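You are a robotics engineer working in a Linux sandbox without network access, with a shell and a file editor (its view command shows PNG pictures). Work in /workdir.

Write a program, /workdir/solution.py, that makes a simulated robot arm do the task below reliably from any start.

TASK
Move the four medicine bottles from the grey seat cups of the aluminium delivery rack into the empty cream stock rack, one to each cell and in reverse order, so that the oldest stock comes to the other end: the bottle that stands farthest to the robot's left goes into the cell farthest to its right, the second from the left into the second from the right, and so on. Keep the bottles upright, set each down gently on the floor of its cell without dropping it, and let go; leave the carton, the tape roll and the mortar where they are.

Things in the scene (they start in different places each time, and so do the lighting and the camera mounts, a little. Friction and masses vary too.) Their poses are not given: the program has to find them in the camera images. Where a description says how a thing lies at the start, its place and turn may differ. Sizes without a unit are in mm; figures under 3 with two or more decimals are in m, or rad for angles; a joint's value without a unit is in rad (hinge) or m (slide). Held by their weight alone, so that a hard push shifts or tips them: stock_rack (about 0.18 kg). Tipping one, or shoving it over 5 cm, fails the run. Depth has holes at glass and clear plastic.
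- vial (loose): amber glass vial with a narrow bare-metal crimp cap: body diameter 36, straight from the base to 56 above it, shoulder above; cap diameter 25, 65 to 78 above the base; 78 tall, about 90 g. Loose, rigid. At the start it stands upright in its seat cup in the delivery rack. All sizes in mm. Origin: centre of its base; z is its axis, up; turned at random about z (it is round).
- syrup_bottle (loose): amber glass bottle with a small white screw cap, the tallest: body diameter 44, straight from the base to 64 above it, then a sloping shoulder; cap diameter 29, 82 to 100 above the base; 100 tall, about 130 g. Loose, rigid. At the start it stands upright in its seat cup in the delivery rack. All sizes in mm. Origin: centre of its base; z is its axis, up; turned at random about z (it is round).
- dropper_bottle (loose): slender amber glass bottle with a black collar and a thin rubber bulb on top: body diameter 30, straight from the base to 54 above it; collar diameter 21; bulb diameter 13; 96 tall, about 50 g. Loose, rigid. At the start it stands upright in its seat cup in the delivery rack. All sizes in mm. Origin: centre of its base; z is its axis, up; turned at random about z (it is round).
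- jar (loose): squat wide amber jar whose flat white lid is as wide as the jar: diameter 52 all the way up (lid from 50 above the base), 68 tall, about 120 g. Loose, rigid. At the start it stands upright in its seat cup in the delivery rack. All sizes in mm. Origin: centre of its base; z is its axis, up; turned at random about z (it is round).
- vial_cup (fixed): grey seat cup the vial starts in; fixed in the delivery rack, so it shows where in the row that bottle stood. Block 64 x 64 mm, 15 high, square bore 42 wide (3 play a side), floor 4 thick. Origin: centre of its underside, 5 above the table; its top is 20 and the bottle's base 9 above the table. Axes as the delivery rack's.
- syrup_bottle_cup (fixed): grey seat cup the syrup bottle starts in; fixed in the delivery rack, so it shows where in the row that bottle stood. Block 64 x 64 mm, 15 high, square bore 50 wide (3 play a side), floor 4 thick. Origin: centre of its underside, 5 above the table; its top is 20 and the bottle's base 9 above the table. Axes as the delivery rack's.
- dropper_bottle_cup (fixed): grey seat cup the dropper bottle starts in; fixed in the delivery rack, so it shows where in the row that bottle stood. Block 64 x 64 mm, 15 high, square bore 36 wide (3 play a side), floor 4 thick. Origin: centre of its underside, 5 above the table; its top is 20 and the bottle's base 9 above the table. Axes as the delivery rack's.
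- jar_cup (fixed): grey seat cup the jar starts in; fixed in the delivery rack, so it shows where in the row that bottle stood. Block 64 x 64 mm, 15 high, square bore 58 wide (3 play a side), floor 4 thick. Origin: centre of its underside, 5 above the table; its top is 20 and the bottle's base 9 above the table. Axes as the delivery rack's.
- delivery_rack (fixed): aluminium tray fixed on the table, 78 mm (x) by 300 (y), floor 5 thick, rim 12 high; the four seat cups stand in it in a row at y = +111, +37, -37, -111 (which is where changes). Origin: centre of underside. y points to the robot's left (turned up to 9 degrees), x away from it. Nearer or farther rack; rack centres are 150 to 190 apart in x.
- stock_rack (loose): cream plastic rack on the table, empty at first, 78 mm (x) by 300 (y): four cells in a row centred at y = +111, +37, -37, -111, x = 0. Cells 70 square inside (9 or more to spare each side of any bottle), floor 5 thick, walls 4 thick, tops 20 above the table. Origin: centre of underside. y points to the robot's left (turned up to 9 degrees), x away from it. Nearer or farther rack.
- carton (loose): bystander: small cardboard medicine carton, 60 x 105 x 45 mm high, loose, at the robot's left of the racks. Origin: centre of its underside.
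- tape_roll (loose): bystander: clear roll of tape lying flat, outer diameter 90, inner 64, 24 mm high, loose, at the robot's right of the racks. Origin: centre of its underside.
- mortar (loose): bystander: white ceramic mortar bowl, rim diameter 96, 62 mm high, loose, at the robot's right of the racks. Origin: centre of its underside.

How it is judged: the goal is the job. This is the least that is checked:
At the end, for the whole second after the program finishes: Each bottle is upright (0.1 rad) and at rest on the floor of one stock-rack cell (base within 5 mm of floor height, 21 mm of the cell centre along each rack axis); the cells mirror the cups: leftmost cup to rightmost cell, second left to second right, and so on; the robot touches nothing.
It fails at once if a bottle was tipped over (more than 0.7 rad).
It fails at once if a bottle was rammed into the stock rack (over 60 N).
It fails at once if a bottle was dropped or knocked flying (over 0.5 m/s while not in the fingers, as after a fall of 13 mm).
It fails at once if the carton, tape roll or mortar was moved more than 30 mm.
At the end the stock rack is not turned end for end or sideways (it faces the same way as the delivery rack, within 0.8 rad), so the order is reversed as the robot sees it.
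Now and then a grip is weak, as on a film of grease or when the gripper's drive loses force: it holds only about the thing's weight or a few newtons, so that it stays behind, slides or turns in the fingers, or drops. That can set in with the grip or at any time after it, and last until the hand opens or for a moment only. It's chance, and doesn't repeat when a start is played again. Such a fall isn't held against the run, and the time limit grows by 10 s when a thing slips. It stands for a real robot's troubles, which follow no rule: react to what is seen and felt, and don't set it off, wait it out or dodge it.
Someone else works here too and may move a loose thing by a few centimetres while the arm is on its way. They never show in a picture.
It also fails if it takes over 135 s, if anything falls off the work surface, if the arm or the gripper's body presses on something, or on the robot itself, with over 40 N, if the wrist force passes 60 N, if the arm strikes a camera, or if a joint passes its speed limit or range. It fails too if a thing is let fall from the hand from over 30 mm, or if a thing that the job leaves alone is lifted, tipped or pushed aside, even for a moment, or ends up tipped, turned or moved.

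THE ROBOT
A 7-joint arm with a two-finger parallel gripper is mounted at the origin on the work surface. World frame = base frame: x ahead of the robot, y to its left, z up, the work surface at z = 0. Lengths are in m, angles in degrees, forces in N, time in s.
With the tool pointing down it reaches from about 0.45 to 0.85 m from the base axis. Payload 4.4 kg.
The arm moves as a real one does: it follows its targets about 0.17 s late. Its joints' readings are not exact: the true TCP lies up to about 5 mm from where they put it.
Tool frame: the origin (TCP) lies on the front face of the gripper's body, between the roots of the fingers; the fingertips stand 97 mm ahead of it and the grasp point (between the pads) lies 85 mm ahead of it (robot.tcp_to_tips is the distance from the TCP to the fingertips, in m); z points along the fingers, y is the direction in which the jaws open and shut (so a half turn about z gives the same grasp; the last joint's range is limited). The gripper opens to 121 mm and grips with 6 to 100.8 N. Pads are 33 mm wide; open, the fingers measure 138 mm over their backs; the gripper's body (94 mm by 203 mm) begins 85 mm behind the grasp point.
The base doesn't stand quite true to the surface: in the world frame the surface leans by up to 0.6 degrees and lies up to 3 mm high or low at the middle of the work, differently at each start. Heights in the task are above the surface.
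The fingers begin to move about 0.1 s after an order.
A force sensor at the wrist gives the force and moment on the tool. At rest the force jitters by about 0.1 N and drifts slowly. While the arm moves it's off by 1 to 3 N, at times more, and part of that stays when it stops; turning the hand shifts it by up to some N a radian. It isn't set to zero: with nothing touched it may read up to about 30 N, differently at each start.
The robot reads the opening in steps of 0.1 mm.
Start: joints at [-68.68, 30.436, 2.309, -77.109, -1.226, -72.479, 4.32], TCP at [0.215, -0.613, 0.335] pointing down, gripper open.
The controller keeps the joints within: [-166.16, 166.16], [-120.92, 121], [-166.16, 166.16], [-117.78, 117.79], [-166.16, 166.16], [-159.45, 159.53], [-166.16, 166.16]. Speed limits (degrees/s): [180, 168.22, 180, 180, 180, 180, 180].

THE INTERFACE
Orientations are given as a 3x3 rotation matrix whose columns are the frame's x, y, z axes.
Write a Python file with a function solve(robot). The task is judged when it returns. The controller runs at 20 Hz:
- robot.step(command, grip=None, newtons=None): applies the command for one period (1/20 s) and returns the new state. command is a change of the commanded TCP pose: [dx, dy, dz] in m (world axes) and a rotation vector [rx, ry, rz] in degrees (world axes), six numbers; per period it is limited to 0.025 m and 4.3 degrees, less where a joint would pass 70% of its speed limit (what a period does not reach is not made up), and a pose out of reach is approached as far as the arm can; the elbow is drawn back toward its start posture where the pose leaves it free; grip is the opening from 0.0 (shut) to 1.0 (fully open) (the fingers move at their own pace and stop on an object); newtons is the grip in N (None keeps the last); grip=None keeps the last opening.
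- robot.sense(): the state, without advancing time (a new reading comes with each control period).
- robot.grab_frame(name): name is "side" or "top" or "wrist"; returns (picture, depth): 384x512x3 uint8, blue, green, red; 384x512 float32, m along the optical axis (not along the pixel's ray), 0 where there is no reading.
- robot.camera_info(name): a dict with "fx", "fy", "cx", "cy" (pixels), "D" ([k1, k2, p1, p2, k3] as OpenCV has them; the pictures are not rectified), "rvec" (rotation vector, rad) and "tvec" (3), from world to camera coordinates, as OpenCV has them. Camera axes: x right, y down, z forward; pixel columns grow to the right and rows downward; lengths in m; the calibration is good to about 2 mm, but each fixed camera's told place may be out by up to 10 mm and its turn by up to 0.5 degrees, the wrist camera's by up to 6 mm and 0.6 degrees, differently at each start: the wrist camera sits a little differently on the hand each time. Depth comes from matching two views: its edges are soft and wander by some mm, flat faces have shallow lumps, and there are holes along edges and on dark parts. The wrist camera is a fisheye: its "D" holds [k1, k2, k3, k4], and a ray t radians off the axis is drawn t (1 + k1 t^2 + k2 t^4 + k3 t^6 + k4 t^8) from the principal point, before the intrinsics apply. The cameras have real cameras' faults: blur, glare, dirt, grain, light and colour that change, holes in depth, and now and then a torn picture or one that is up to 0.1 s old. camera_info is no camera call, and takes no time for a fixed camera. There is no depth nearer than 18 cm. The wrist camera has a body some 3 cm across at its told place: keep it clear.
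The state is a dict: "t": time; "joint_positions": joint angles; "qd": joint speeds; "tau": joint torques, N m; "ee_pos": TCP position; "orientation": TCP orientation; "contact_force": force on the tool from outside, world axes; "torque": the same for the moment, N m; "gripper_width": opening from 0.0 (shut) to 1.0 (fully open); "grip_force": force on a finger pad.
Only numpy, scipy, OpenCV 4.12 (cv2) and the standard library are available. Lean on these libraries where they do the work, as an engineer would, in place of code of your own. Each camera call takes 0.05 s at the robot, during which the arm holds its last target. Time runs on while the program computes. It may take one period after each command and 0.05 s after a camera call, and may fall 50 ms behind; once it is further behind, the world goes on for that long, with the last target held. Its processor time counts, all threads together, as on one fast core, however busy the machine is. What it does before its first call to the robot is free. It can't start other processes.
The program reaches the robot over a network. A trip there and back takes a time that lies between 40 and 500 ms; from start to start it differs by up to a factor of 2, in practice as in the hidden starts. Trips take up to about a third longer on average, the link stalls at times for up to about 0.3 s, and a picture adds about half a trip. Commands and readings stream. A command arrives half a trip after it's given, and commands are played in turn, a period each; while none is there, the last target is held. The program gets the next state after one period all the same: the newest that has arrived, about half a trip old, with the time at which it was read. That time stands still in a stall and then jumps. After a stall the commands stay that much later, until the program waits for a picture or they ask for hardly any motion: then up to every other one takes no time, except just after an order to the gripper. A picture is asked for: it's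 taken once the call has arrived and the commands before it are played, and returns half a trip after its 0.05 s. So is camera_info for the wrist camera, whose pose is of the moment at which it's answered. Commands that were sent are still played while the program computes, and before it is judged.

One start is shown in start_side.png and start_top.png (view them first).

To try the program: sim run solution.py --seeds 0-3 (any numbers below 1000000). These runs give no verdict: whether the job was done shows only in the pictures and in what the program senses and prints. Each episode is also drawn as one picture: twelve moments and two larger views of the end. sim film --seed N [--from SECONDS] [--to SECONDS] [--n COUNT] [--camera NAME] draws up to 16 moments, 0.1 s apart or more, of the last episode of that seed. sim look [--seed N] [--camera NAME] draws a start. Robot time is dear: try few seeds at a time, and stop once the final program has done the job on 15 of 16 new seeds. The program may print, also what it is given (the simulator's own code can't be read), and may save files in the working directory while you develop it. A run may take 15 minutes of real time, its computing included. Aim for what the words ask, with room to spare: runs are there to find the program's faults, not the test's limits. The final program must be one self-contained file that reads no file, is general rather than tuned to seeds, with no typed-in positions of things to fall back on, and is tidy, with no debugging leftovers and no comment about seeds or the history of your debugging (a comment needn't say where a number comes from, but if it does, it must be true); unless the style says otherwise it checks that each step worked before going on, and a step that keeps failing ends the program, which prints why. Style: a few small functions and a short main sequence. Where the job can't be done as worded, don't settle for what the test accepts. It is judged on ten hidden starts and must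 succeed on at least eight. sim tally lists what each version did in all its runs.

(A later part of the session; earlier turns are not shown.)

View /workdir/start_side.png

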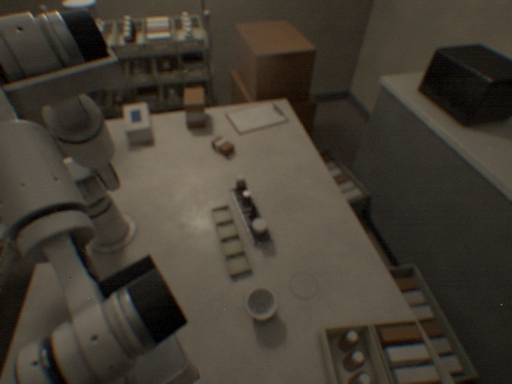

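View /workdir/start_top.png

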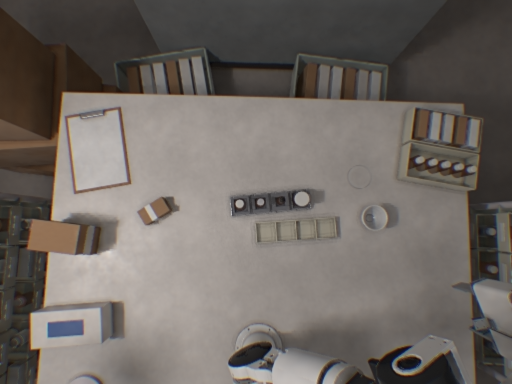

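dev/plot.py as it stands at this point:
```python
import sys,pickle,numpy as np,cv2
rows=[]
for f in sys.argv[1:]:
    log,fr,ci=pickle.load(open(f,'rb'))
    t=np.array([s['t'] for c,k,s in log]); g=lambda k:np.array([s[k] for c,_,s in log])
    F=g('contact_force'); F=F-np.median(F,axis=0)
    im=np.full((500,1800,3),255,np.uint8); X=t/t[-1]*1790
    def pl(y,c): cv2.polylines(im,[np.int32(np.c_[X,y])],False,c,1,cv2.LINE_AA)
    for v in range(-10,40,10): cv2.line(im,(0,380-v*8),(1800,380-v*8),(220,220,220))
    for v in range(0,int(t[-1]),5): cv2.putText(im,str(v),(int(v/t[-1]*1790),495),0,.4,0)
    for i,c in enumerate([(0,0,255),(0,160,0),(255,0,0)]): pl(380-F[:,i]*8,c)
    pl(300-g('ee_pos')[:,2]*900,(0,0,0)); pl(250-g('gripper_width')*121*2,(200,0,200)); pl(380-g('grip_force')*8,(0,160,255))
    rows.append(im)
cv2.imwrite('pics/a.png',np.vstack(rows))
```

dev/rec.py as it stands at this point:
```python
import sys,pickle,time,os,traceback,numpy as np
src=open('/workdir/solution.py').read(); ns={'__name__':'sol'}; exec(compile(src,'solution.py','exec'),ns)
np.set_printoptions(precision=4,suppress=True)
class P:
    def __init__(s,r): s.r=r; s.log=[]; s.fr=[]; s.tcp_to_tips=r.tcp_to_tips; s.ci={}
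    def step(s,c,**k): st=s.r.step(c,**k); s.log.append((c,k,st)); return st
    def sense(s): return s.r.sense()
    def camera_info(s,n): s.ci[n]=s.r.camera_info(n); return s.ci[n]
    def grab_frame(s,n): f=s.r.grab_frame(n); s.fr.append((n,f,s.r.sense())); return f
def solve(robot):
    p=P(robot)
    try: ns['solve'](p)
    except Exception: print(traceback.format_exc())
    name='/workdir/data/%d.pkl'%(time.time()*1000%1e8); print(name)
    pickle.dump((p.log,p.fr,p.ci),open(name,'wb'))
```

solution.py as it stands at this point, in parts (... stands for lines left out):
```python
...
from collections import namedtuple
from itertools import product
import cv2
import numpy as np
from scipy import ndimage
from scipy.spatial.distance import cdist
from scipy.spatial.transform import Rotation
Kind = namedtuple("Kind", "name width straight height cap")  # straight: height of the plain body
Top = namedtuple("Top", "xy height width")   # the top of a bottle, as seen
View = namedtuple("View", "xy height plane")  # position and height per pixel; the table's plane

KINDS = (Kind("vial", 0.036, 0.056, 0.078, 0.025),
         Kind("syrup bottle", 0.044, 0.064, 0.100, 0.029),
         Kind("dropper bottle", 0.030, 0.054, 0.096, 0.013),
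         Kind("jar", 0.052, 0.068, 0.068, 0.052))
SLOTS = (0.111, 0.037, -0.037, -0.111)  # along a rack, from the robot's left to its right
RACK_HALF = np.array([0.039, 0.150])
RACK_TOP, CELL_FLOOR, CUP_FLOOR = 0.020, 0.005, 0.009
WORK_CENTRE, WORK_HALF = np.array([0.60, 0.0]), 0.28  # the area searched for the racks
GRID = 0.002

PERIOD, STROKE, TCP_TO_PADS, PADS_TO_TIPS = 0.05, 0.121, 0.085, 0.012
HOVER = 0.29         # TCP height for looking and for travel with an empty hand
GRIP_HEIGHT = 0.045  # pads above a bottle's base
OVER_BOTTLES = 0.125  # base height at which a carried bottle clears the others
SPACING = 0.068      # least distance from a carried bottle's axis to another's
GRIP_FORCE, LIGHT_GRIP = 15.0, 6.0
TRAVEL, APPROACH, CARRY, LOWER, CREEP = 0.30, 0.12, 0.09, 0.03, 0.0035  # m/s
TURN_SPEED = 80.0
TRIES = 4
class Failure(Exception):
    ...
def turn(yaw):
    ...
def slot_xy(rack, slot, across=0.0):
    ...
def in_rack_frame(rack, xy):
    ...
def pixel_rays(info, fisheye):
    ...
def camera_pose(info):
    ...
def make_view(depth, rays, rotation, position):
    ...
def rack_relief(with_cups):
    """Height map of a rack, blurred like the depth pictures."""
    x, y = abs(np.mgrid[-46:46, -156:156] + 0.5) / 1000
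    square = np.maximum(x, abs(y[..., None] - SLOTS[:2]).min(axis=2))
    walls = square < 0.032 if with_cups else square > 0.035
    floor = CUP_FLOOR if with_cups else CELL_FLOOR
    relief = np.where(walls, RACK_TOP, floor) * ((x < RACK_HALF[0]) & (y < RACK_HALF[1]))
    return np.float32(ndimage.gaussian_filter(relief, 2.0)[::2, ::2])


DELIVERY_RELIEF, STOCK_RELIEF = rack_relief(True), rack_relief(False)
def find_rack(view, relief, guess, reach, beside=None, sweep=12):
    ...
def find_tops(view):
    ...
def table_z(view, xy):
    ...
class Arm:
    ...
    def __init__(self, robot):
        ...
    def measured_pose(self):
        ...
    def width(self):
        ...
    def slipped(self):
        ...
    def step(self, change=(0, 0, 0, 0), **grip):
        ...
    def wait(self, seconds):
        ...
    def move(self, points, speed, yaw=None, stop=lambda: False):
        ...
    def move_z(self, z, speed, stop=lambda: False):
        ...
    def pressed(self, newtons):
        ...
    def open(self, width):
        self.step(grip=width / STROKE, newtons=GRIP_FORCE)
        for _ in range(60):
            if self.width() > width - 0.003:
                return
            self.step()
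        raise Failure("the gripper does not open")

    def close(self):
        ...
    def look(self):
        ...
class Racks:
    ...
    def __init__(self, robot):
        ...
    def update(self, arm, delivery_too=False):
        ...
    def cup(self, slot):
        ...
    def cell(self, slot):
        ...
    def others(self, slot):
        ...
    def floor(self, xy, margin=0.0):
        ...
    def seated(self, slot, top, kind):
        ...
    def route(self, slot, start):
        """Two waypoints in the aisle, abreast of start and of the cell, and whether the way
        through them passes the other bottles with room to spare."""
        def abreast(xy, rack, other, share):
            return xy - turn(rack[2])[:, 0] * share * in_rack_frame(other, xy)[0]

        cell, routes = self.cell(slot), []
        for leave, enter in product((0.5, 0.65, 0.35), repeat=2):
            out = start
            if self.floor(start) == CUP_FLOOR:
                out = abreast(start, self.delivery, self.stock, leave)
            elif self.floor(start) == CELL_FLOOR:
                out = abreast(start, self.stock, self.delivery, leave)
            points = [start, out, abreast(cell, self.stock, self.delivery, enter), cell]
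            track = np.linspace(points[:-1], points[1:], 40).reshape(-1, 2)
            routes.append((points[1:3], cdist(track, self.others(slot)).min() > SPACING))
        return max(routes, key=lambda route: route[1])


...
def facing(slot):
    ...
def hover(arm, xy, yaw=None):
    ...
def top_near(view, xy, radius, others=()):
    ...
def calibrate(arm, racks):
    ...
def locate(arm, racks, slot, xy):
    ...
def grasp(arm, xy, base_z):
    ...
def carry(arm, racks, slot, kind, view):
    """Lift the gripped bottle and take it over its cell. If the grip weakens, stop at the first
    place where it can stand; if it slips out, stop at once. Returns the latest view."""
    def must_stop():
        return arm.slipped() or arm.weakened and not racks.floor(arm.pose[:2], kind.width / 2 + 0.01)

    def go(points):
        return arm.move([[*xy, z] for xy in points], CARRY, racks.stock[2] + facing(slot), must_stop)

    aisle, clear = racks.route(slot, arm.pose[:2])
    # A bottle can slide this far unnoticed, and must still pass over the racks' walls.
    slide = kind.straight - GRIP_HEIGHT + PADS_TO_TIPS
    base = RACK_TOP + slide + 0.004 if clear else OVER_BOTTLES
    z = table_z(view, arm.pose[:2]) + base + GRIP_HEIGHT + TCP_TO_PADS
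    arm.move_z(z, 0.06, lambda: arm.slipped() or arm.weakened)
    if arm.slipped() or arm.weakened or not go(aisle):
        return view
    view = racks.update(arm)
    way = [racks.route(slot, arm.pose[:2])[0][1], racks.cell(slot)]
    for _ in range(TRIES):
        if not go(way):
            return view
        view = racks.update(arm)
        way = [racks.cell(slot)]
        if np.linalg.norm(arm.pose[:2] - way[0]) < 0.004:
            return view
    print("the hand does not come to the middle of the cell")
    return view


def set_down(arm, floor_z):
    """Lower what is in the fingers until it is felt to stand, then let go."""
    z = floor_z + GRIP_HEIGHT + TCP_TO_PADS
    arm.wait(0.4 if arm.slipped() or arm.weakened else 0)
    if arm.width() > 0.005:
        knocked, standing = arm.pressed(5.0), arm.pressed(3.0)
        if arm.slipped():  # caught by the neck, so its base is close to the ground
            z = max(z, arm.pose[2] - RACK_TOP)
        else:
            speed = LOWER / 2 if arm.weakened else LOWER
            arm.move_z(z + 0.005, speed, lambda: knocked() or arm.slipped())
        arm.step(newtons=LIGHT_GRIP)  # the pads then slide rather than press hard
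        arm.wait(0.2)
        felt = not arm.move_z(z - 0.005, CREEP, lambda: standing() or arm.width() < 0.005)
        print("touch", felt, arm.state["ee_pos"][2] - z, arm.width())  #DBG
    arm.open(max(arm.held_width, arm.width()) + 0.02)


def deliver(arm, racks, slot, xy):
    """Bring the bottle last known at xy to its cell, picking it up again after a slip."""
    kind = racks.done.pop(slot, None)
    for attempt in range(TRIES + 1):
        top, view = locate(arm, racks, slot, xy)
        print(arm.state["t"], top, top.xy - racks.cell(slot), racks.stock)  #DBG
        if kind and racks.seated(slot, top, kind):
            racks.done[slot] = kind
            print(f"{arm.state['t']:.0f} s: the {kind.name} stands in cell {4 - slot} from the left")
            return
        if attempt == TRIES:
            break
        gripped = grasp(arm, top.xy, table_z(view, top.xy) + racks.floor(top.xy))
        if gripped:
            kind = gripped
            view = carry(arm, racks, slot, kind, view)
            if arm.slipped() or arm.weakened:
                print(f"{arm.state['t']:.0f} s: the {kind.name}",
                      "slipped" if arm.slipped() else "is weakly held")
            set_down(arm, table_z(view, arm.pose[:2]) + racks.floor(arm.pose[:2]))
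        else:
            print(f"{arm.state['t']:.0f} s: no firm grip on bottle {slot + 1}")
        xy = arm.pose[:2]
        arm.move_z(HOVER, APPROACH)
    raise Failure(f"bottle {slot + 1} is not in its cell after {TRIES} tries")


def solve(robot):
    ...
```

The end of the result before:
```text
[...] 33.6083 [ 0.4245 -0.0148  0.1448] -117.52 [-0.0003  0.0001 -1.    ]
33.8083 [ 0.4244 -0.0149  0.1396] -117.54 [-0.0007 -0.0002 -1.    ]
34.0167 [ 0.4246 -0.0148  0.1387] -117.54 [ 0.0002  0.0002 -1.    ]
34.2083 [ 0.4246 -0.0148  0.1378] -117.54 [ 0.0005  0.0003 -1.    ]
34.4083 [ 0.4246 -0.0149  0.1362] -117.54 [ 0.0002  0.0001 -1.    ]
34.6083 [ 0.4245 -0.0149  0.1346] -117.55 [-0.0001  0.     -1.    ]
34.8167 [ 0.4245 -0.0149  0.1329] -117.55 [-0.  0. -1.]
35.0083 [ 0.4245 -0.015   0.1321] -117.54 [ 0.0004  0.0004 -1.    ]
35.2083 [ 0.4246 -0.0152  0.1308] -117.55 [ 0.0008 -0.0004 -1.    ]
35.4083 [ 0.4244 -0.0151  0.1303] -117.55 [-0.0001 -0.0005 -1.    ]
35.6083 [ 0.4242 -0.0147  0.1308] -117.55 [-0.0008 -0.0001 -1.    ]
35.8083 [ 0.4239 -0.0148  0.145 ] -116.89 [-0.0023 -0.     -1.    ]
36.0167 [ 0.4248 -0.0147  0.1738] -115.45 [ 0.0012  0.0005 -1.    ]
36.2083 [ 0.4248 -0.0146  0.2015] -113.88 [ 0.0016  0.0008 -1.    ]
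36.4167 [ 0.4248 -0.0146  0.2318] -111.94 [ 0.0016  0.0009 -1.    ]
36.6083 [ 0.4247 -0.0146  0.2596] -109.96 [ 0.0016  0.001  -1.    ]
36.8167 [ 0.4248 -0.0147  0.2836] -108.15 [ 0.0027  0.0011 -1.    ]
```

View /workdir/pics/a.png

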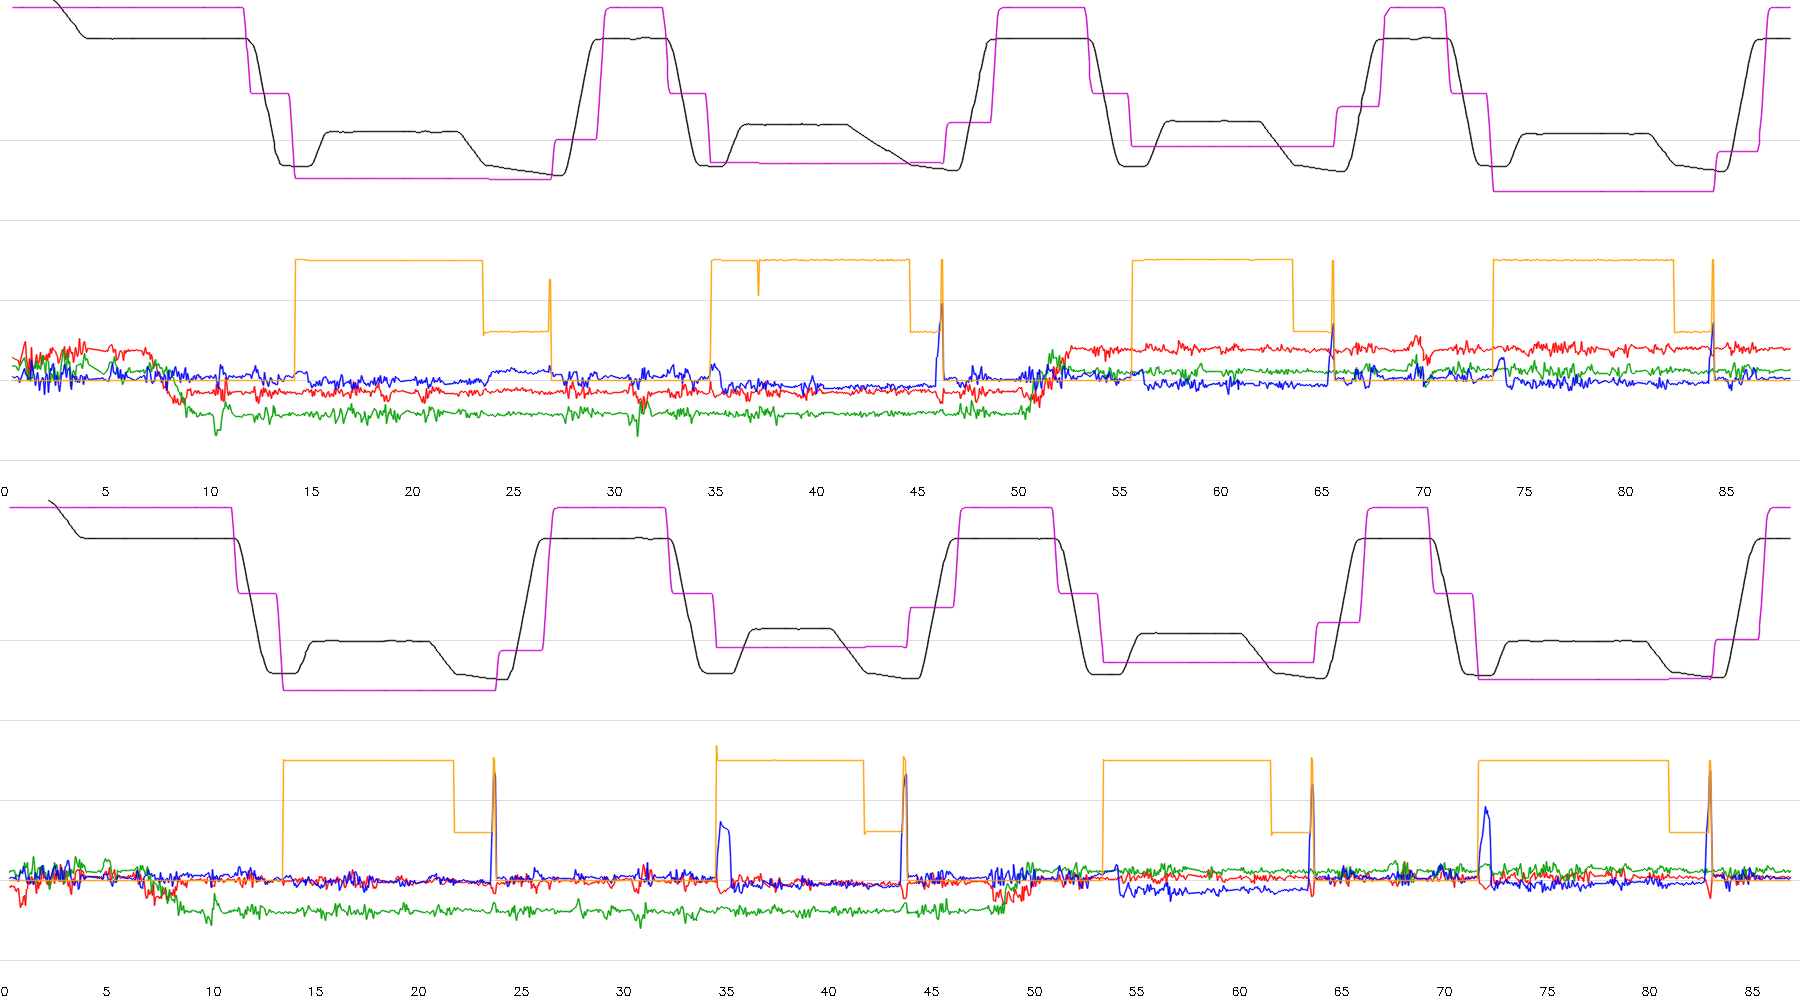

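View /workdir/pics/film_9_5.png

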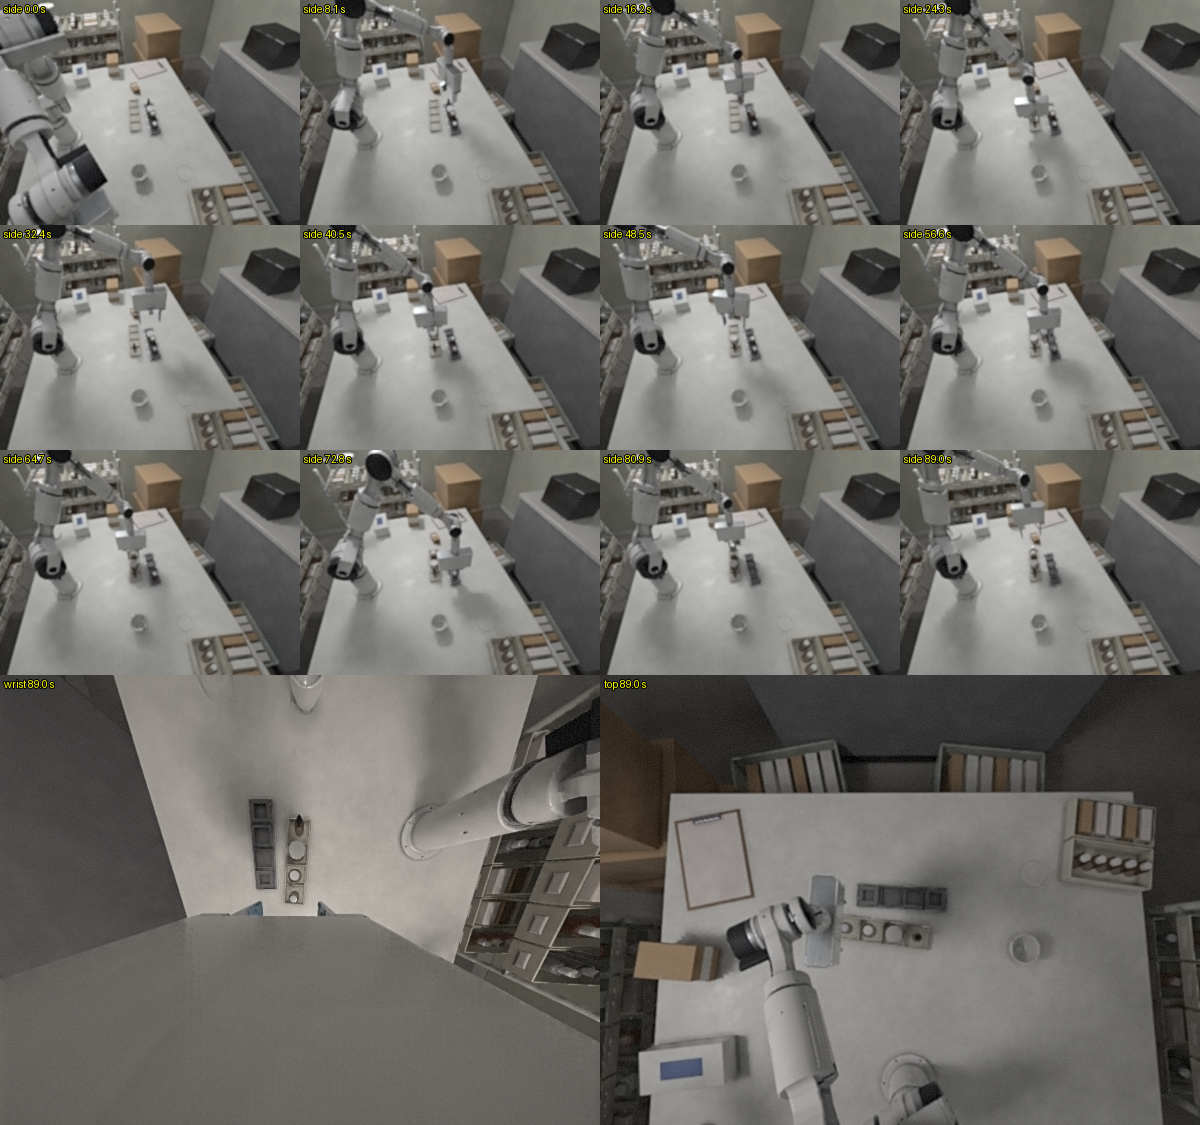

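```bash
cd /workdir; python3 - <<'E'
s=open('solution.py').read()
s=s.replace("self.step(grip=width / STROKE, newtons=GRIP_FORCE)","self.step(grip=width / STROKE)")
s=s.replace("product((0.5, 0.65, 0.35), repeat=2)","product((0.5, 0.65, 0.35, 0.8, 0.2), repeat=2)")
s=s.replace("z - 0.005, CREEP","z - 0.011, CREEP").replace("z = max(z, arm.pose[2] - RACK_TOP)","z = max(z, arm.pose[2] - 0.015)")
s=s.replace('''    print("the hand does not come to the middle of the cell")
    return view
''','''    if np.linalg.norm(arm.pose[:2] - way[0]) > CELL_HALF - kind.width / 2 - 0.002:
        raise Failure(f"the hand cannot bring the {kind.name} over its cell")
    return view
''')
s=s.replace("RACK_HALF = np.array([0.039, 0.150])","RACK_HALF, CELL_HALF = np.array([0.039, 0.150]), 0.035").replace("square > 0.035","square > CELL_HALF")
s=s.replace('''        print(arm.state["t"], top, top.xy - racks.cell(slot), racks.stock)  #DBG''','''        print(arm.state["t"], top.xy, round(top.height,4), round(top.width,4), top.xy - racks.cell(slot), racks.stock)  #DBG''')
s=s.replace("    arm.move_z(z, 0.06,",'''    if not clear: print("HIGH")  #DBG\n    arm.move_z(z, 0.06,''')
open('solution.py','w').write(s)
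E
sim run dev/rec.py --seeds 7-14 | grep -v "stands in"
```

```text
seed 7: ran (92.15 s, 1.74 s of it while the program computed)
  peaks (forces smoothed over 0.04 s; joint_speed as a share of its limit): {'wrist_N': 13.55, 'joint_speed': 0.43}
  printed:
    calib [0.0009 0.0006]
    10.925 [0.7007 0.0839] 0.1092 0.027 [0.2338 0.2495] [ 0.4592 -0.055   4.    ]
    touch True 0.0005589979397844225 0.04397638705416116
    30.2167 [ 0.4712 -0.1707] 0.1052 0.0272 [-0.0001  0.0006] [ 0.4636 -0.0607  4.    ]
    32.4833 [0.696  0.0096] 0.0775 0.0489 [0.2298 0.1072] [ 0.4636 -0.0607  4.    ]
    touch True 0.0005899849156903447 0.051656770145310435
    50.325 [ 0.4642 -0.0956] 0.0737 0.0496 [0.     0.0021] [ 0.4616 -0.0608  4.    ]
    53.875 [ 0.6892 -0.0606] 0.0873 0.0242 [ 0.2302 -0.0368] [ 0.4616 -0.0608  4.    ]
    touch True 0.000665338370173435 0.03567661822985469
    70.0417 [ 0.4579 -0.02  ] 0.0836 0.024 [-0.0021 -0.0002] [ 0.4632 -0.0566  5.    ]
    72.15 [ 0.6832 -0.1375] 0.1022 0.0094 [ 0.2296 -0.1914] [ 0.4632 -0.0566  5.    ]
    touch True 0.0004979744186220658 0.029730515191545577
    89.9917 [0.4514 0.0537] 0.0981 0.0097 [-0.002  -0.0023] [ 0.4611 -0.0548  4.    ]
    all four bottles stand in their cells
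    /workdir/data/18178970.pkl
seed 8: ran (92.37 s, 1.7 s of it while the program computed)
  peaks (forces smoothed over 0.04 s; joint_speed as a share of its limit): {'wrist_N': 10.37, 'joint_speed': 0.42}; upsets: ['stock_rack was moved 16 mm at 18.8 s']
  printed:
    calib [0.0011 0.001 ]
    12.7083 [0.5331 0.1753] 0.088 0.0243 [-0.1462  0.3169] [ 0.687  -0.0308 -4.    ]
    touch True 1.1231827336033451e-05 0.03567661822985469
    32.0 [ 0.6963 -0.1333] 0.0841 0.024 [ 0.0002 -0.0026] [ 0.7038 -0.02   -4.    ]
    34.275 [0.5394 0.1014] 0.1098 0.0268 [-0.1618  0.1583] [ 0.7038 -0.02   -4.    ]
    touch True -0.00013159658460898394 0.04360475561426684
    51.6583 [ 0.6996 -0.0594] 0.1059 0.027 [ 0.0003 -0.0027] [ 0.7019 -0.0199 -4.    ]
    55.3 [0.5446 0.0284] 0.1039 0.0107 [-0.1599  0.0113] [ 0.7019 -0.0199 -4.    ]
    touch True 4.17394393123216e-05 0.029606638044914136
    70.8167 [0.7044 0.0187] 0.0995 0.0098 [-0.0004 -0.0044] [ 0.7022 -0.0139 -4.    ]
    72.7583 [ 0.5533 -0.0471] 0.0778 0.0482 [-0.1567 -0.144 ] [ 0.7022 -0.0139 -4.    ]
    touch True 0.00020850596064383997 0.051532892998679
    90.1167 [0.7084 0.095 ] 0.0738 0.0478 [ 0.0004 -0.002 ] [ 0.7002 -0.0137 -4.    ]
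    all four bottles stand in their cells
    /workdir/data/18177150.pkl
seed 9: ran (99.4 s, 2.26 s of it while the program computed)
  peaks (forces smoothed over 0.04 s; joint_speed as a share of its limit): {'wrist_N': 11.21, 'joint_speed': 0.47}; upsets: ['stock_rack was moved 22 mm at 18.4 s']
  printed:
    calib [0.0045 0.0038]
    11.775 [0.6878 0.1098] 0.0876 0.0242 [0.266  0.3085] [ 0.4102 -0.0883  6.    ]
    touch True 0.00021677164437416963 0.03542886393659181
    32.325 [ 0.412 -0.216] 0.0836 0.0242 [ 0.0007 -0.0021] [ 0.3997 -0.1035  6.    ]
    34.8667 [0.6918 0.0334] 0.103 0.0107 [0.2882 0.1737] [ 0.3997 -0.1035  6.    ]
    touch True 0.0002506689419579933 0.029606638044914136
    52.65 [ 0.4037 -0.1403] 0.0996 0.0101 [ 0.0002 -0.0001] [ 0.3997 -0.1035  6.    ]
    56.2167 [ 0.6972 -0.0388] 0.0775 0.0488 [0.3014 0.0279] [ 0.3997 -0.1035  6.    ]
    touch False -0.009963971911195857 0.05103738441215323
    76.3917 [ 0.3937 -0.0614] 0.0734 0.048 [-0.0017  0.0013] [ 0.3993 -0.0995  6.    ]
    78.6917 [ 0.7042 -0.1116] 0.1093 0.0278 [ 0.3165 -0.1225] [ 0.3993 -0.0995  6.    ]
    touch True 0.0001343257827601252 0.04360475561426684
    97.15 [0.3854 0.0127] 0.1054 0.0272 [-0.0003  0.002 ] [ 0.3973 -0.0997  6.    ]
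    all four bottles stand in their cells
    /workdir/data/18192750.pkl
seed 10: ran (87.83 s, 1.86 s of it while the program computed)
  peaks (forces smoothed over 0.04 s; joint_speed as a share of its limit): {'wrist_N': 5.76, 'joint_speed': 0.42}
  printed:
    calib [-0.0024 -0.0007]
    10.8167 [0.5635 0.1597] 0.0779 0.048 [-0.1348  0.2529] [0.6886 0.0173 5.    ]
    touch True 0.00036400938849473485 0.05103738441215323
    29.725 [ 0.6969 -0.0974] 0.0739 0.0485 [0.0002 0.    ] [0.687  0.0132 5.    ]
    31.775 [0.5544 0.0842] 0.1098 0.0265 [-0.1358  0.1079] [0.687  0.0132 5.    ]
    touch True 0.0004588849130409134 0.0434808784676354
    48.2 [ 0.6908 -0.0256] 0.106 0.0262 [ 0.0028 -0.0037] [0.6848 0.015  5.    ]
    51.7167 [0.5484 0.0122] 0.0881 0.0234 [-0.1332 -0.0397] [0.6848 0.015  5.    ]
    touch True 0.00016572528423136612 0.03580049537648613
    66.8333 [0.6844 0.052 ] 0.084 0.0235 [-0.001  -0.0022] [0.6886 0.0173 5.    ]
    68.7417 [ 0.5393 -0.0629] 0.1027 0.0087 [-0.1397 -0.1908] [0.6886 0.0173 5.    ]
    touch True 0.00033394600141081754 0.029730515191545577
    85.6583 [0.6772 0.1281] 0.0994 0.0089 [0.0002 0.0004] [0.6866 0.0172 5.    ]
    all four bottles stand in their cells
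    /workdir/data/18172950.pkl
seed 11: ran (93.37 s, 1.72 s of it while the program computed)
  peaks (forces smoothed over 0.04 s; joint_speed as a share of its limit): {'wrist_N': 11.08, 'joint_speed': 0.42}
  printed:
    calib [ 0.0046 -0.0038]
    10.8083 [0.5014 0.1314] 0.0779 0.0491 [-0.1201  0.1388] [ 0.637   0.1025 -8.    ]
    touch True 0.0006360806214199544 0.05116126155878467
    27.6 [ 0.6296 -0.0147] 0.074 0.0487 [ 0.0007 -0.0022] [ 0.6443  0.0974 -8.    ]
    29.5167 [0.4883 0.0612] 0.0877 0.024 [-0.1509  0.0004] [ 0.6443  0.0974 -8.    ]
    touch True 0.0005461846983278174 0.03580049537648613
    45.0083 [0.637  0.0585] 0.0835 0.0248 [-0.0003 -0.0026] [ 0.6424  0.0977 -8.    ]
    48.65 [ 0.4775 -0.0154] 0.1022 0.0098 [-0.17   -0.1498] [ 0.6424  0.0977 -8.    ]
    HIGH
    touch True 0.00048647422638248283 0.029730515191545577
    70.05 [0.6483 0.1348] 0.0992 0.0094 [ 0.0003 -0.0035] [ 0.6429  0.1017 -8.    ]
    72.3583 [ 0.4672 -0.0886] 0.1097 0.0265 [-0.1912 -0.3001] [ 0.6429  0.1017 -8.    ]
    touch True 0.0016997475151362407 0.0434808784676354
    91.0917 [0.6565 0.2101] 0.1056 0.028 [0.0004 0.0002] [ 0.6407  0.0999 -8.    ]
    all four bottles stand in their cells
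    /workdir/data/18267587.pkl
seed 12: ran (113.6 s, 2.05 s of it while the program computed)
  peaks (forces smoothed over 0.04 s; joint_speed as a share of its limit): {'wrist_N': 11.44, 'joint_speed': 0.41}
  printed:
    calib [0.0008 0.0039]
    12.6 [0.6367 0.1404] 0.088 0.0243 [0.1837 0.1219] [ 0.4685  0.1285 -8.    ]
    16 s: no firm grip on bottle 1
    19.375 [0.6366 0.1403] 0.0881 0.0239 [0.1836 0.1218] [ 0.4685  0.1285 -8.    ]
    touch False -0.009025221569967073 0.03542886393659181
    39.1583 [0.4564 0.0167] 0.0839 0.0242 [-0.0001  0.0027] [ 0.4719  0.1239 -8.    ]
    41.0833 [0.6287 0.068 ] 0.11 0.027 [ 0.1619 -0.0193] [ 0.4719  0.1239 -8.    ]
    touch True 0.0005076896609312875 0.04385250990752972
    56.7083 [0.4649 0.0895] 0.1058 0.0276 [0.0001 0.0019] [ 0.4699  0.1242 -8.    ]
    60.3083 [ 0.6188 -0.0087] 0.1009 0.0078 [ 0.1437 -0.1696] [ 0.4699  0.1242 -8.    ]
    65 s: the dropper bottle is weakly held
    touch True 0.003280389602501127 0.029606638044914136
    73.65 [0.553  0.0026] 0.0894 0.0145 [ 0.078  -0.1582] [ 0.4699  0.1242 -8.    ]
    touch True 0.0003689621302192525 0.029606638044914136
    89.8167 [0.4718 0.1657] 0.0993 0.0107 [-0.0038  0.0009] [ 0.4704  0.1282 -8.    ]
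    92.1 [ 0.6123 -0.0804] 0.0781 0.048 [ 0.1264 -0.3185] [ 0.4704  0.1282 -8.    ]
    touch True 0.0005657484203835661 0.051656770145310435
    111.2417 [0.4835 0.2406] 0.0737 0.0486 [-0.0004  0.0022] [ 0.4685  0.1285 -8.    ]
    all four bottles stand in their cells
    /workdir/data/18299932.pkl
seed 13: ran (89.13 s, 1.67 s of it while the program computed)
  peaks (forces smoothed over 0.04 s; joint_speed as a share of its limit): {'wrist_N': 12.54, 'joint_speed': 0.42}; upsets: ['stock_rack was moved 32 mm at 3.0 s']
  printed:
    calib [0.0061 0.0032]
    12.2833 [0.6929 0.1137] 0.0873 0.0238 [0.1983 0.2505] [  0.5139  -0.0275 -10.    ]
    touch True 0.00048523865736840865 0.03567661822985469
    30.4917 [ 0.5042 -0.1426] 0.0832 0.0241 [-0.0016  0.0002] [  0.525   -0.0335 -10.    ]
    32.6417 [0.6888 0.0396] 0.1089 0.0263 [0.1702 0.1096] [  0.525   -0.0335 -10.    ]
    touch True 0.0004212768801962752 0.04385250990752972
    49.175 [ 0.5171 -0.0698] 0.1052 0.026 [ 0.0004 -0.0002] [  0.5231  -0.0331 -10.    ]
    52.7917 [ 0.6834 -0.0352] 0.1033 0.0097 [ 0.1539 -0.0385] [  0.5231  -0.0331 -10.    ]
    touch True 0.0004876005028932595 0.029730515191545577
    67.775 [0.5286 0.0091] 0.0988 0.01 [0.0004 0.0015] [  0.5218  -0.0289 -10.    ]
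    69.7083 [ 0.6765 -0.1064] 0.0772 0.0483 [ 0.1354 -0.1869] [  0.5218  -0.0289 -10.    ]
    touch True 0.0005790067685914613 0.051656770145310435
    86.9417 [0.5397 0.0828] 0.0733 0.048 [0.0006 0.002 ] [  0.5198  -0.0285 -10.    ]
    all four bottles stand in their cells
    /workdir/data/18267962.pkl
seed 14: ran (94.35 s, 1.82 s of it while the program computed)
  peaks (forces smoothed over 0.04 s; joint_speed as a share of its limit): {'wrist_N': 12.05, 'joint_speed': 0.44}
  printed:
    calib [0.0026 0.0004]
    12.175 [0.6696 0.0296] 0.088 0.0234 [0.2251 0.2699] [ 0.4406 -0.1294  2.    ]
    touch True 0.002093112489142096 0.03542886393659181
    30.3833 [ 0.4509 -0.2481] 0.0839 0.0233 [-0.0019  0.0019] [ 0.4469 -0.1391  3.    ]
    32.7583 [ 0.6752 -0.0412] 0.1025 0.0092 [0.2264 0.1349] [ 0.4469 -0.1391  3.    ]
    touch True -0.00036973363247755353 0.029854392338177015
    50.1167 [ 0.4476 -0.1746] 0.0987 0.0093 [-0.0006 -0.0005] [ 0.4469 -0.1371  2.    ]
    53.75 [ 0.684  -0.1145] 0.1097 0.0271 [ 0.2384 -0.0143] [ 0.4469 -0.1371  2.    ]
    touch True -0.00011951344054045299 0.04372863276089828
    70.6167 [ 0.4433 -0.0957] 0.1059 0.0271 [-0.0022  0.0004] [ 0.4468 -0.1331  2.    ]
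    72.8167 [ 0.6927 -0.1912] 0.0781 0.0486 [ 0.2498 -0.169 ] [ 0.4468 -0.1331  2.    ]
    touch True -8.06305590808909e-05 0.051532892998679
    92.05 [ 0.4394 -0.0224] 0.0739 0.0485 [-0.0015 -0.0001] [ 0.4448 -0.1332  2.    ]
    all four bottles stand in their cells
    /workdir/data/18290223.pkl
seed 7 drawn, picture: /workdir/pics/film_17_7.png
seed 8 drawn, picture: /workdir/pics/film_17_8.png
seed 9 drawn, picture: /workdir/pics/film_17_9.png
seed 10 drawn, picture: /workdir/pics/film_17_10.png
seed 11 drawn, picture: /workdir/pics/film_17_11.png
seed 12 drawn, picture: /workdir/pics/film_17_12.png
seed 13 drawn, picture: /workdir/pics/film_17_13.png
seed 14 drawn, picture: /workdir/pics/film_17_14.png
8 run
```

```bash
cd /workdir; python3 dev/plot.py data/18192750.pkl data/18299932.pkl; sim film --seed 12 --from 63 --to 78 --n 12 --camera wrist
```

View /workdir/pics/a.png

View /workdir/pics/film_17_12.png

```text
picture: /workdir/pics/part_0_12.png
```

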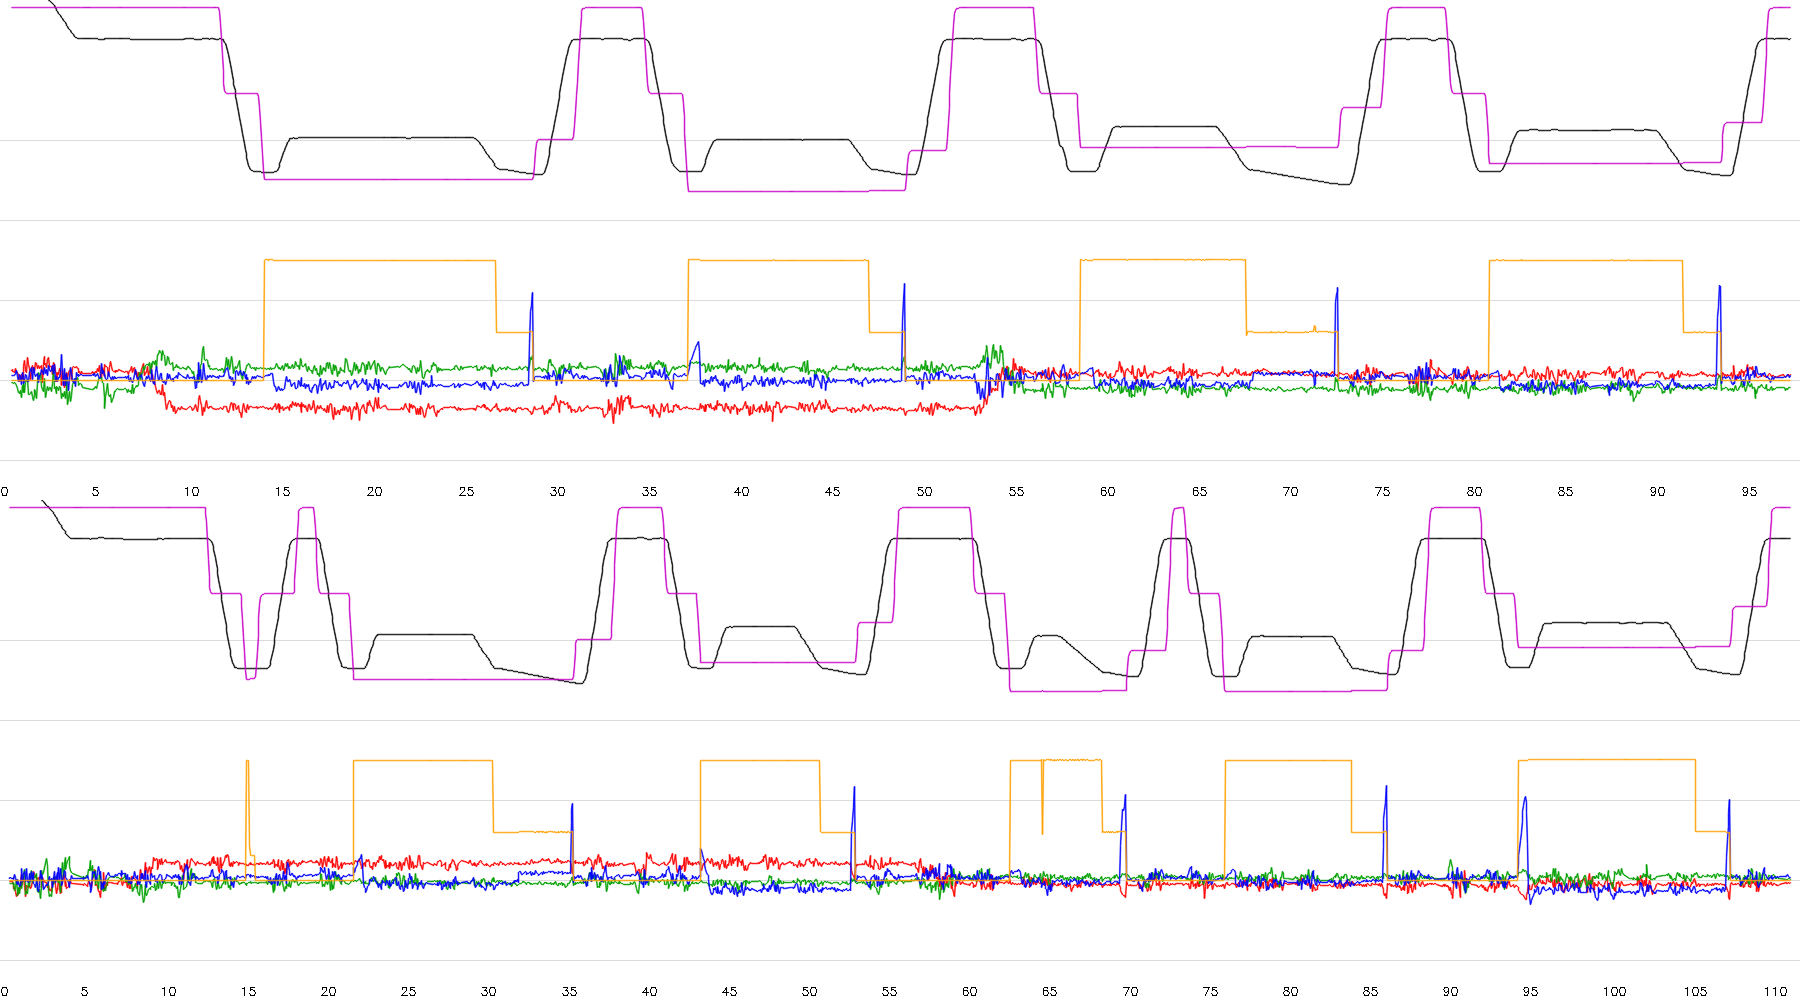

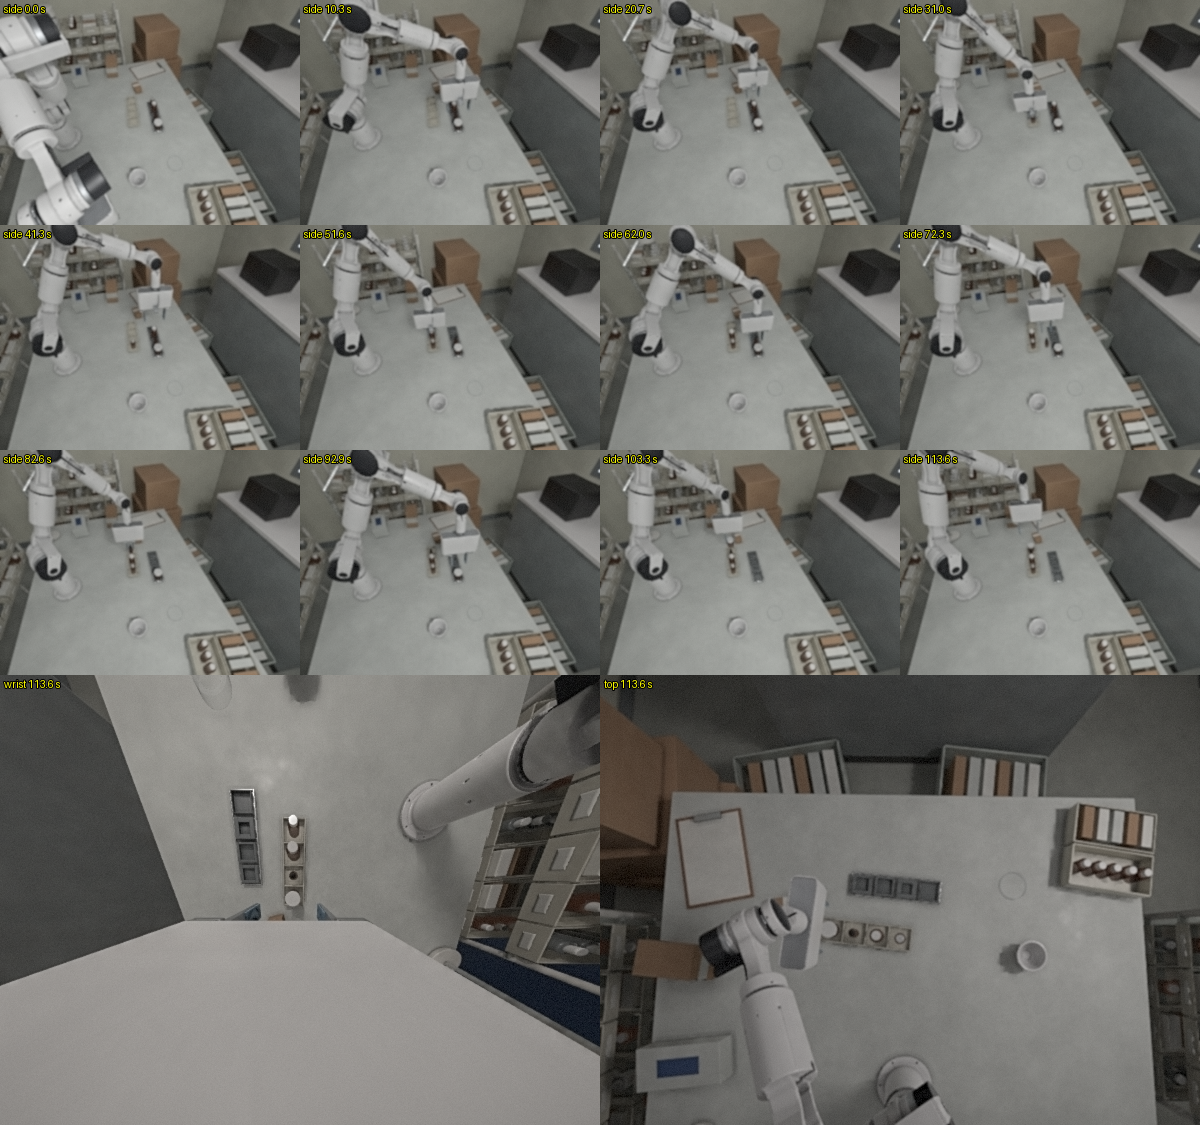

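```bash
cd /workdir; sed -i 's/arm.move_z(z + 0.005, speed/arm.move_z(z + 0.004, speed/' solution.py
python3 - <<'E'
s=open('dev/rec.py').read()
s=s.replace("    def step(s,c,**k): st=s.r.step(c,**k); s.log.append((c,k,st)); return st","""    n=0; held=0; until=-1; w=0
    def step(s,c,**k):
        if k.get('grip')==0.0: s.n+=1; s.held=1
        elif 'grip' in k: s.held=0; s.until=-1
        elif s.held: s.held+=1
        if s.held and PLAN.get(s.n)==s.held:
            print('INJECT',s.log[-1][2]['t'],s.log[-1][2]['ee_pos']); k=dict(grip=s.log[-1][2]['gripper_width']+.008); s.until=s.held+4
        if s.held and s.held==s.until: k=dict(grip=0.0)
        st=s.r.step(c,**k); s.log.append((c,k,st)); return st""")
s=s.replace("class P:","PLAN={1:85,4:48}\nclass P:")
open('dev/inj.py','w').write(s)
E
sim run dev/inj.py --seeds 7-9
```

```text
seed 7: ran (118.01 s, 1.73 s of it while the program computed)
  peaks (forces smoothed over 0.04 s; joint_speed as a share of its limit): {'wrist_N': 14.18, 'joint_speed': 0.43}
  printed:
    calib [0.0006 0.0004]
    10.9667 [0.7013 0.0839] 0.1093 0.0272 [0.2345 0.2476] [ 0.459 -0.053  4.   ]
    INJECT 17.2667 [0.5778 0.0862 0.1931]
    18 s: the syrup bottle is weakly held
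    touch True 0.014567495276197273 0.028615620871862618
    24.175 [0.573  0.0331] 0.1003 0.0267 [0.1062 0.1967] [ 0.459 -0.053  4.   ]
    touch True -0.009228530925539269 0.0434808784676354
    44.025 [ 0.4716 -0.1707] 0.1053 0.0271 [-0.0017  0.0005] [ 0.4636 -0.0607  5.    ]
    44 s: the syrup bottle stands in cell 4 from the left
    46.2917 [0.6963 0.0099] 0.0778 0.0489 [0.2295 0.1074] [ 0.4636 -0.0607  5.    ]
    touch True 0.0005961103938018908 0.051656770145310435
    63.5333 [ 0.4645 -0.0957] 0.0736 0.049 [0.0003 0.002 ] [ 0.4616 -0.0608  4.    ]
    64 s: the jar stands in cell 3 from the left
    67.1 [ 0.6887 -0.061 ] 0.0875 0.0243 [ 0.2297 -0.0371] [ 0.4616 -0.0608  4.    ]
    INJECT 71.6 [ 0.6742 -0.06    0.1834]
    72 s: the vial is weakly held
    touch True 0.00018310659218728764 0.025642569352708054
    80.7417 [ 0.6319 -0.0549] 0.0786 0.0241 [ 0.1729 -0.031 ] [ 0.4616 -0.0608  4.    ]
    touch True 0.0007008471467014055 0.03555274108322325
    96.0417 [ 0.4576 -0.0202] 0.0836 0.024 [-0.0004 -0.0002] [ 0.4612 -0.0568  5.    ]
    96 s: the vial stands in cell 2 from the left
    98.2083 [ 0.6828 -0.1381] 0.1019 0.0111 [ 0.2312 -0.1918] [ 0.4612 -0.0568  5.    ]
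    touch True 0.00038938958911144406 0.029730515191545577
    115.85 [0.4477 0.0535] 0.0974 0.0066 [-0.0039 -0.0003] [ 0.4612 -0.0568  5.    ]
    116 s: the dropper bottle stands in cell 1 from the left
    all four bottles stand in their cells
    /workdir/data/18467540.pkl
seed 8: ran (109.31 s, 1.95 s of it while the program computed)
  peaks (forces smoothed over 0.04 s; joint_speed as a share of its limit): {'wrist_N': 21.01, 'joint_speed': 0.42}; upsets: ['stock_rack was moved 16 mm at 18.8 s']
  printed:
    calib [0.0012 0.0009]
    12.85 [0.5336 0.1755] 0.0879 0.0239 [-0.1457  0.3171] [ 0.687  -0.0308 -4.    ]
    INJECT 19.2 [0.6166 0.1    0.1793]
    20 s: the vial is weakly held
    24.7667 [0.6129 0.0593] 0.0792 0.0236 [-0.0664  0.2009] [ 0.687  -0.0308 -4.    ]
    touch True 9.91494942407245e-05 0.03567661822985469
    41.275 [ 0.696  -0.1332] 0.0841 0.0237 [-0.0001 -0.0024] [ 0.7038 -0.02   -4.    ]
    41 s: the vial stands in cell 4 from the left
    43.5333 [0.5394 0.1011] 0.1099 0.0267 [-0.1618  0.158 ] [ 0.7038 -0.02   -4.    ]
    touch True -9.680079029966704e-05 0.04360475561426684
    60.9333 [ 0.6994 -0.0593] 0.1059 0.0272 [ 0.0001 -0.0025] [ 0.7019 -0.0199 -4.    ]
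    61 s: the syrup bottle stands in cell 3 from the left
    64.5583 [0.5449 0.0239] 0.09 0.01 [-0.1595  0.0068] [ 0.7019 -0.0199 -4.    ]
    69 s: the dropper bottle is weakly held
    INJECT 69.0667 [0.5455 0.0239 0.1773]
    touch True 0.02922233187200224 0.02068748348745046
    73.1417 [0.5444 0.0281] 0.1038 0.0093 [-0.16   0.011] [ 0.7019 -0.0199 -4.    ]
    touch True 9.900737086901423e-05 0.029730515191545577
    88.1 [0.705  0.0206] 0.1006 0.0104 [ 0.0002 -0.0025] [ 0.7022 -0.0139 -4.    ]
    88 s: the dropper bottle stands in cell 2 from the left
    90.1167 [ 0.5535 -0.047 ] 0.0777 0.0484 [-0.1565 -0.1438] [ 0.7022 -0.0139 -4.    ]
    touch True 0.0001762698974971666 0.051532892998679
    106.9917 [0.708  0.0948] 0.0738 0.0472 [ 0.     -0.0022] [ 0.7002 -0.0137 -4.    ]
    107 s: the jar stands in cell 1 from the left
    all four bottles stand in their cells
    /workdir/data/18448928.pkl
seed 9: stopped at 81.54 s: the force at the wrist passed 60 N (81.54 s, 1.33 s of it while the program computed)
  peaks (forces smoothed over 0.04 s; joint_speed as a share of its limit): {'wrist_N': 61.87, 'joint_speed': 0.47}; upsets: ['stock_rack was moved 22 mm at 27.6 s']
  printed:
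    calib [0.0043 0.0034]
    11.55 [0.6879 0.1104] 0.0875 0.0242 [0.2661 0.3091] [ 0.4102 -0.0883  6.    ]
    17 s: the vial is weakly held
    INJECT 17.9 [0.5801 0.1047 0.1748]
    touch True 0.03304102027384387 0.024651552179656536
    21.875 [0.5811 0.1051] 0.0786 0.0241 [0.1593 0.3038] [ 0.4102 -0.0883  6.    ]
    touch False -0.00975136876728469 0.03542886393659181
    43.9917 [ 0.4124 -0.216 ] 0.0835 0.0241 [ 0.0011 -0.0021] [ 0.3997 -0.1035  6.    ]
    44 s: the vial stands in cell 4 from the left
    46.5167 [0.6925 0.0357] 0.1007 0.0082 [0.2889 0.176 ] [ 0.3997 -0.1035  6.    ]
    touch True 0.00014864905321954058 0.029606638044914136
    65.6333 [ 0.4035 -0.1432] 0.0965 0.0102 [-0.0001 -0.0029] [ 0.3997 -0.1035  6.    ]
    66 s: the dropper bottle stands in cell 3 from the left
    69.2667 [ 0.6973 -0.0396] 0.0775 0.049 [0.3014 0.0271] [ 0.3997 -0.1035  6.    ]
    INJECT 73.775 [ 0.6972 -0.0396  0.1926]
    74 s: the jar slipped
    79.75 [ 0.7272 -0.0384] 0.0723 0.0289 [0.3313 0.0283] [ 0.3997 -0.1035  6.    ]
    81 s: no firm grip on bottle 3
seed 7 drawn, picture: /workdir/pics/film_20_7.png
seed 8 drawn, picture: /workdir/pics/film_20_8.png
seed 9 drawn, picture: /workdir/pics/film_20_9.png
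3 run
```

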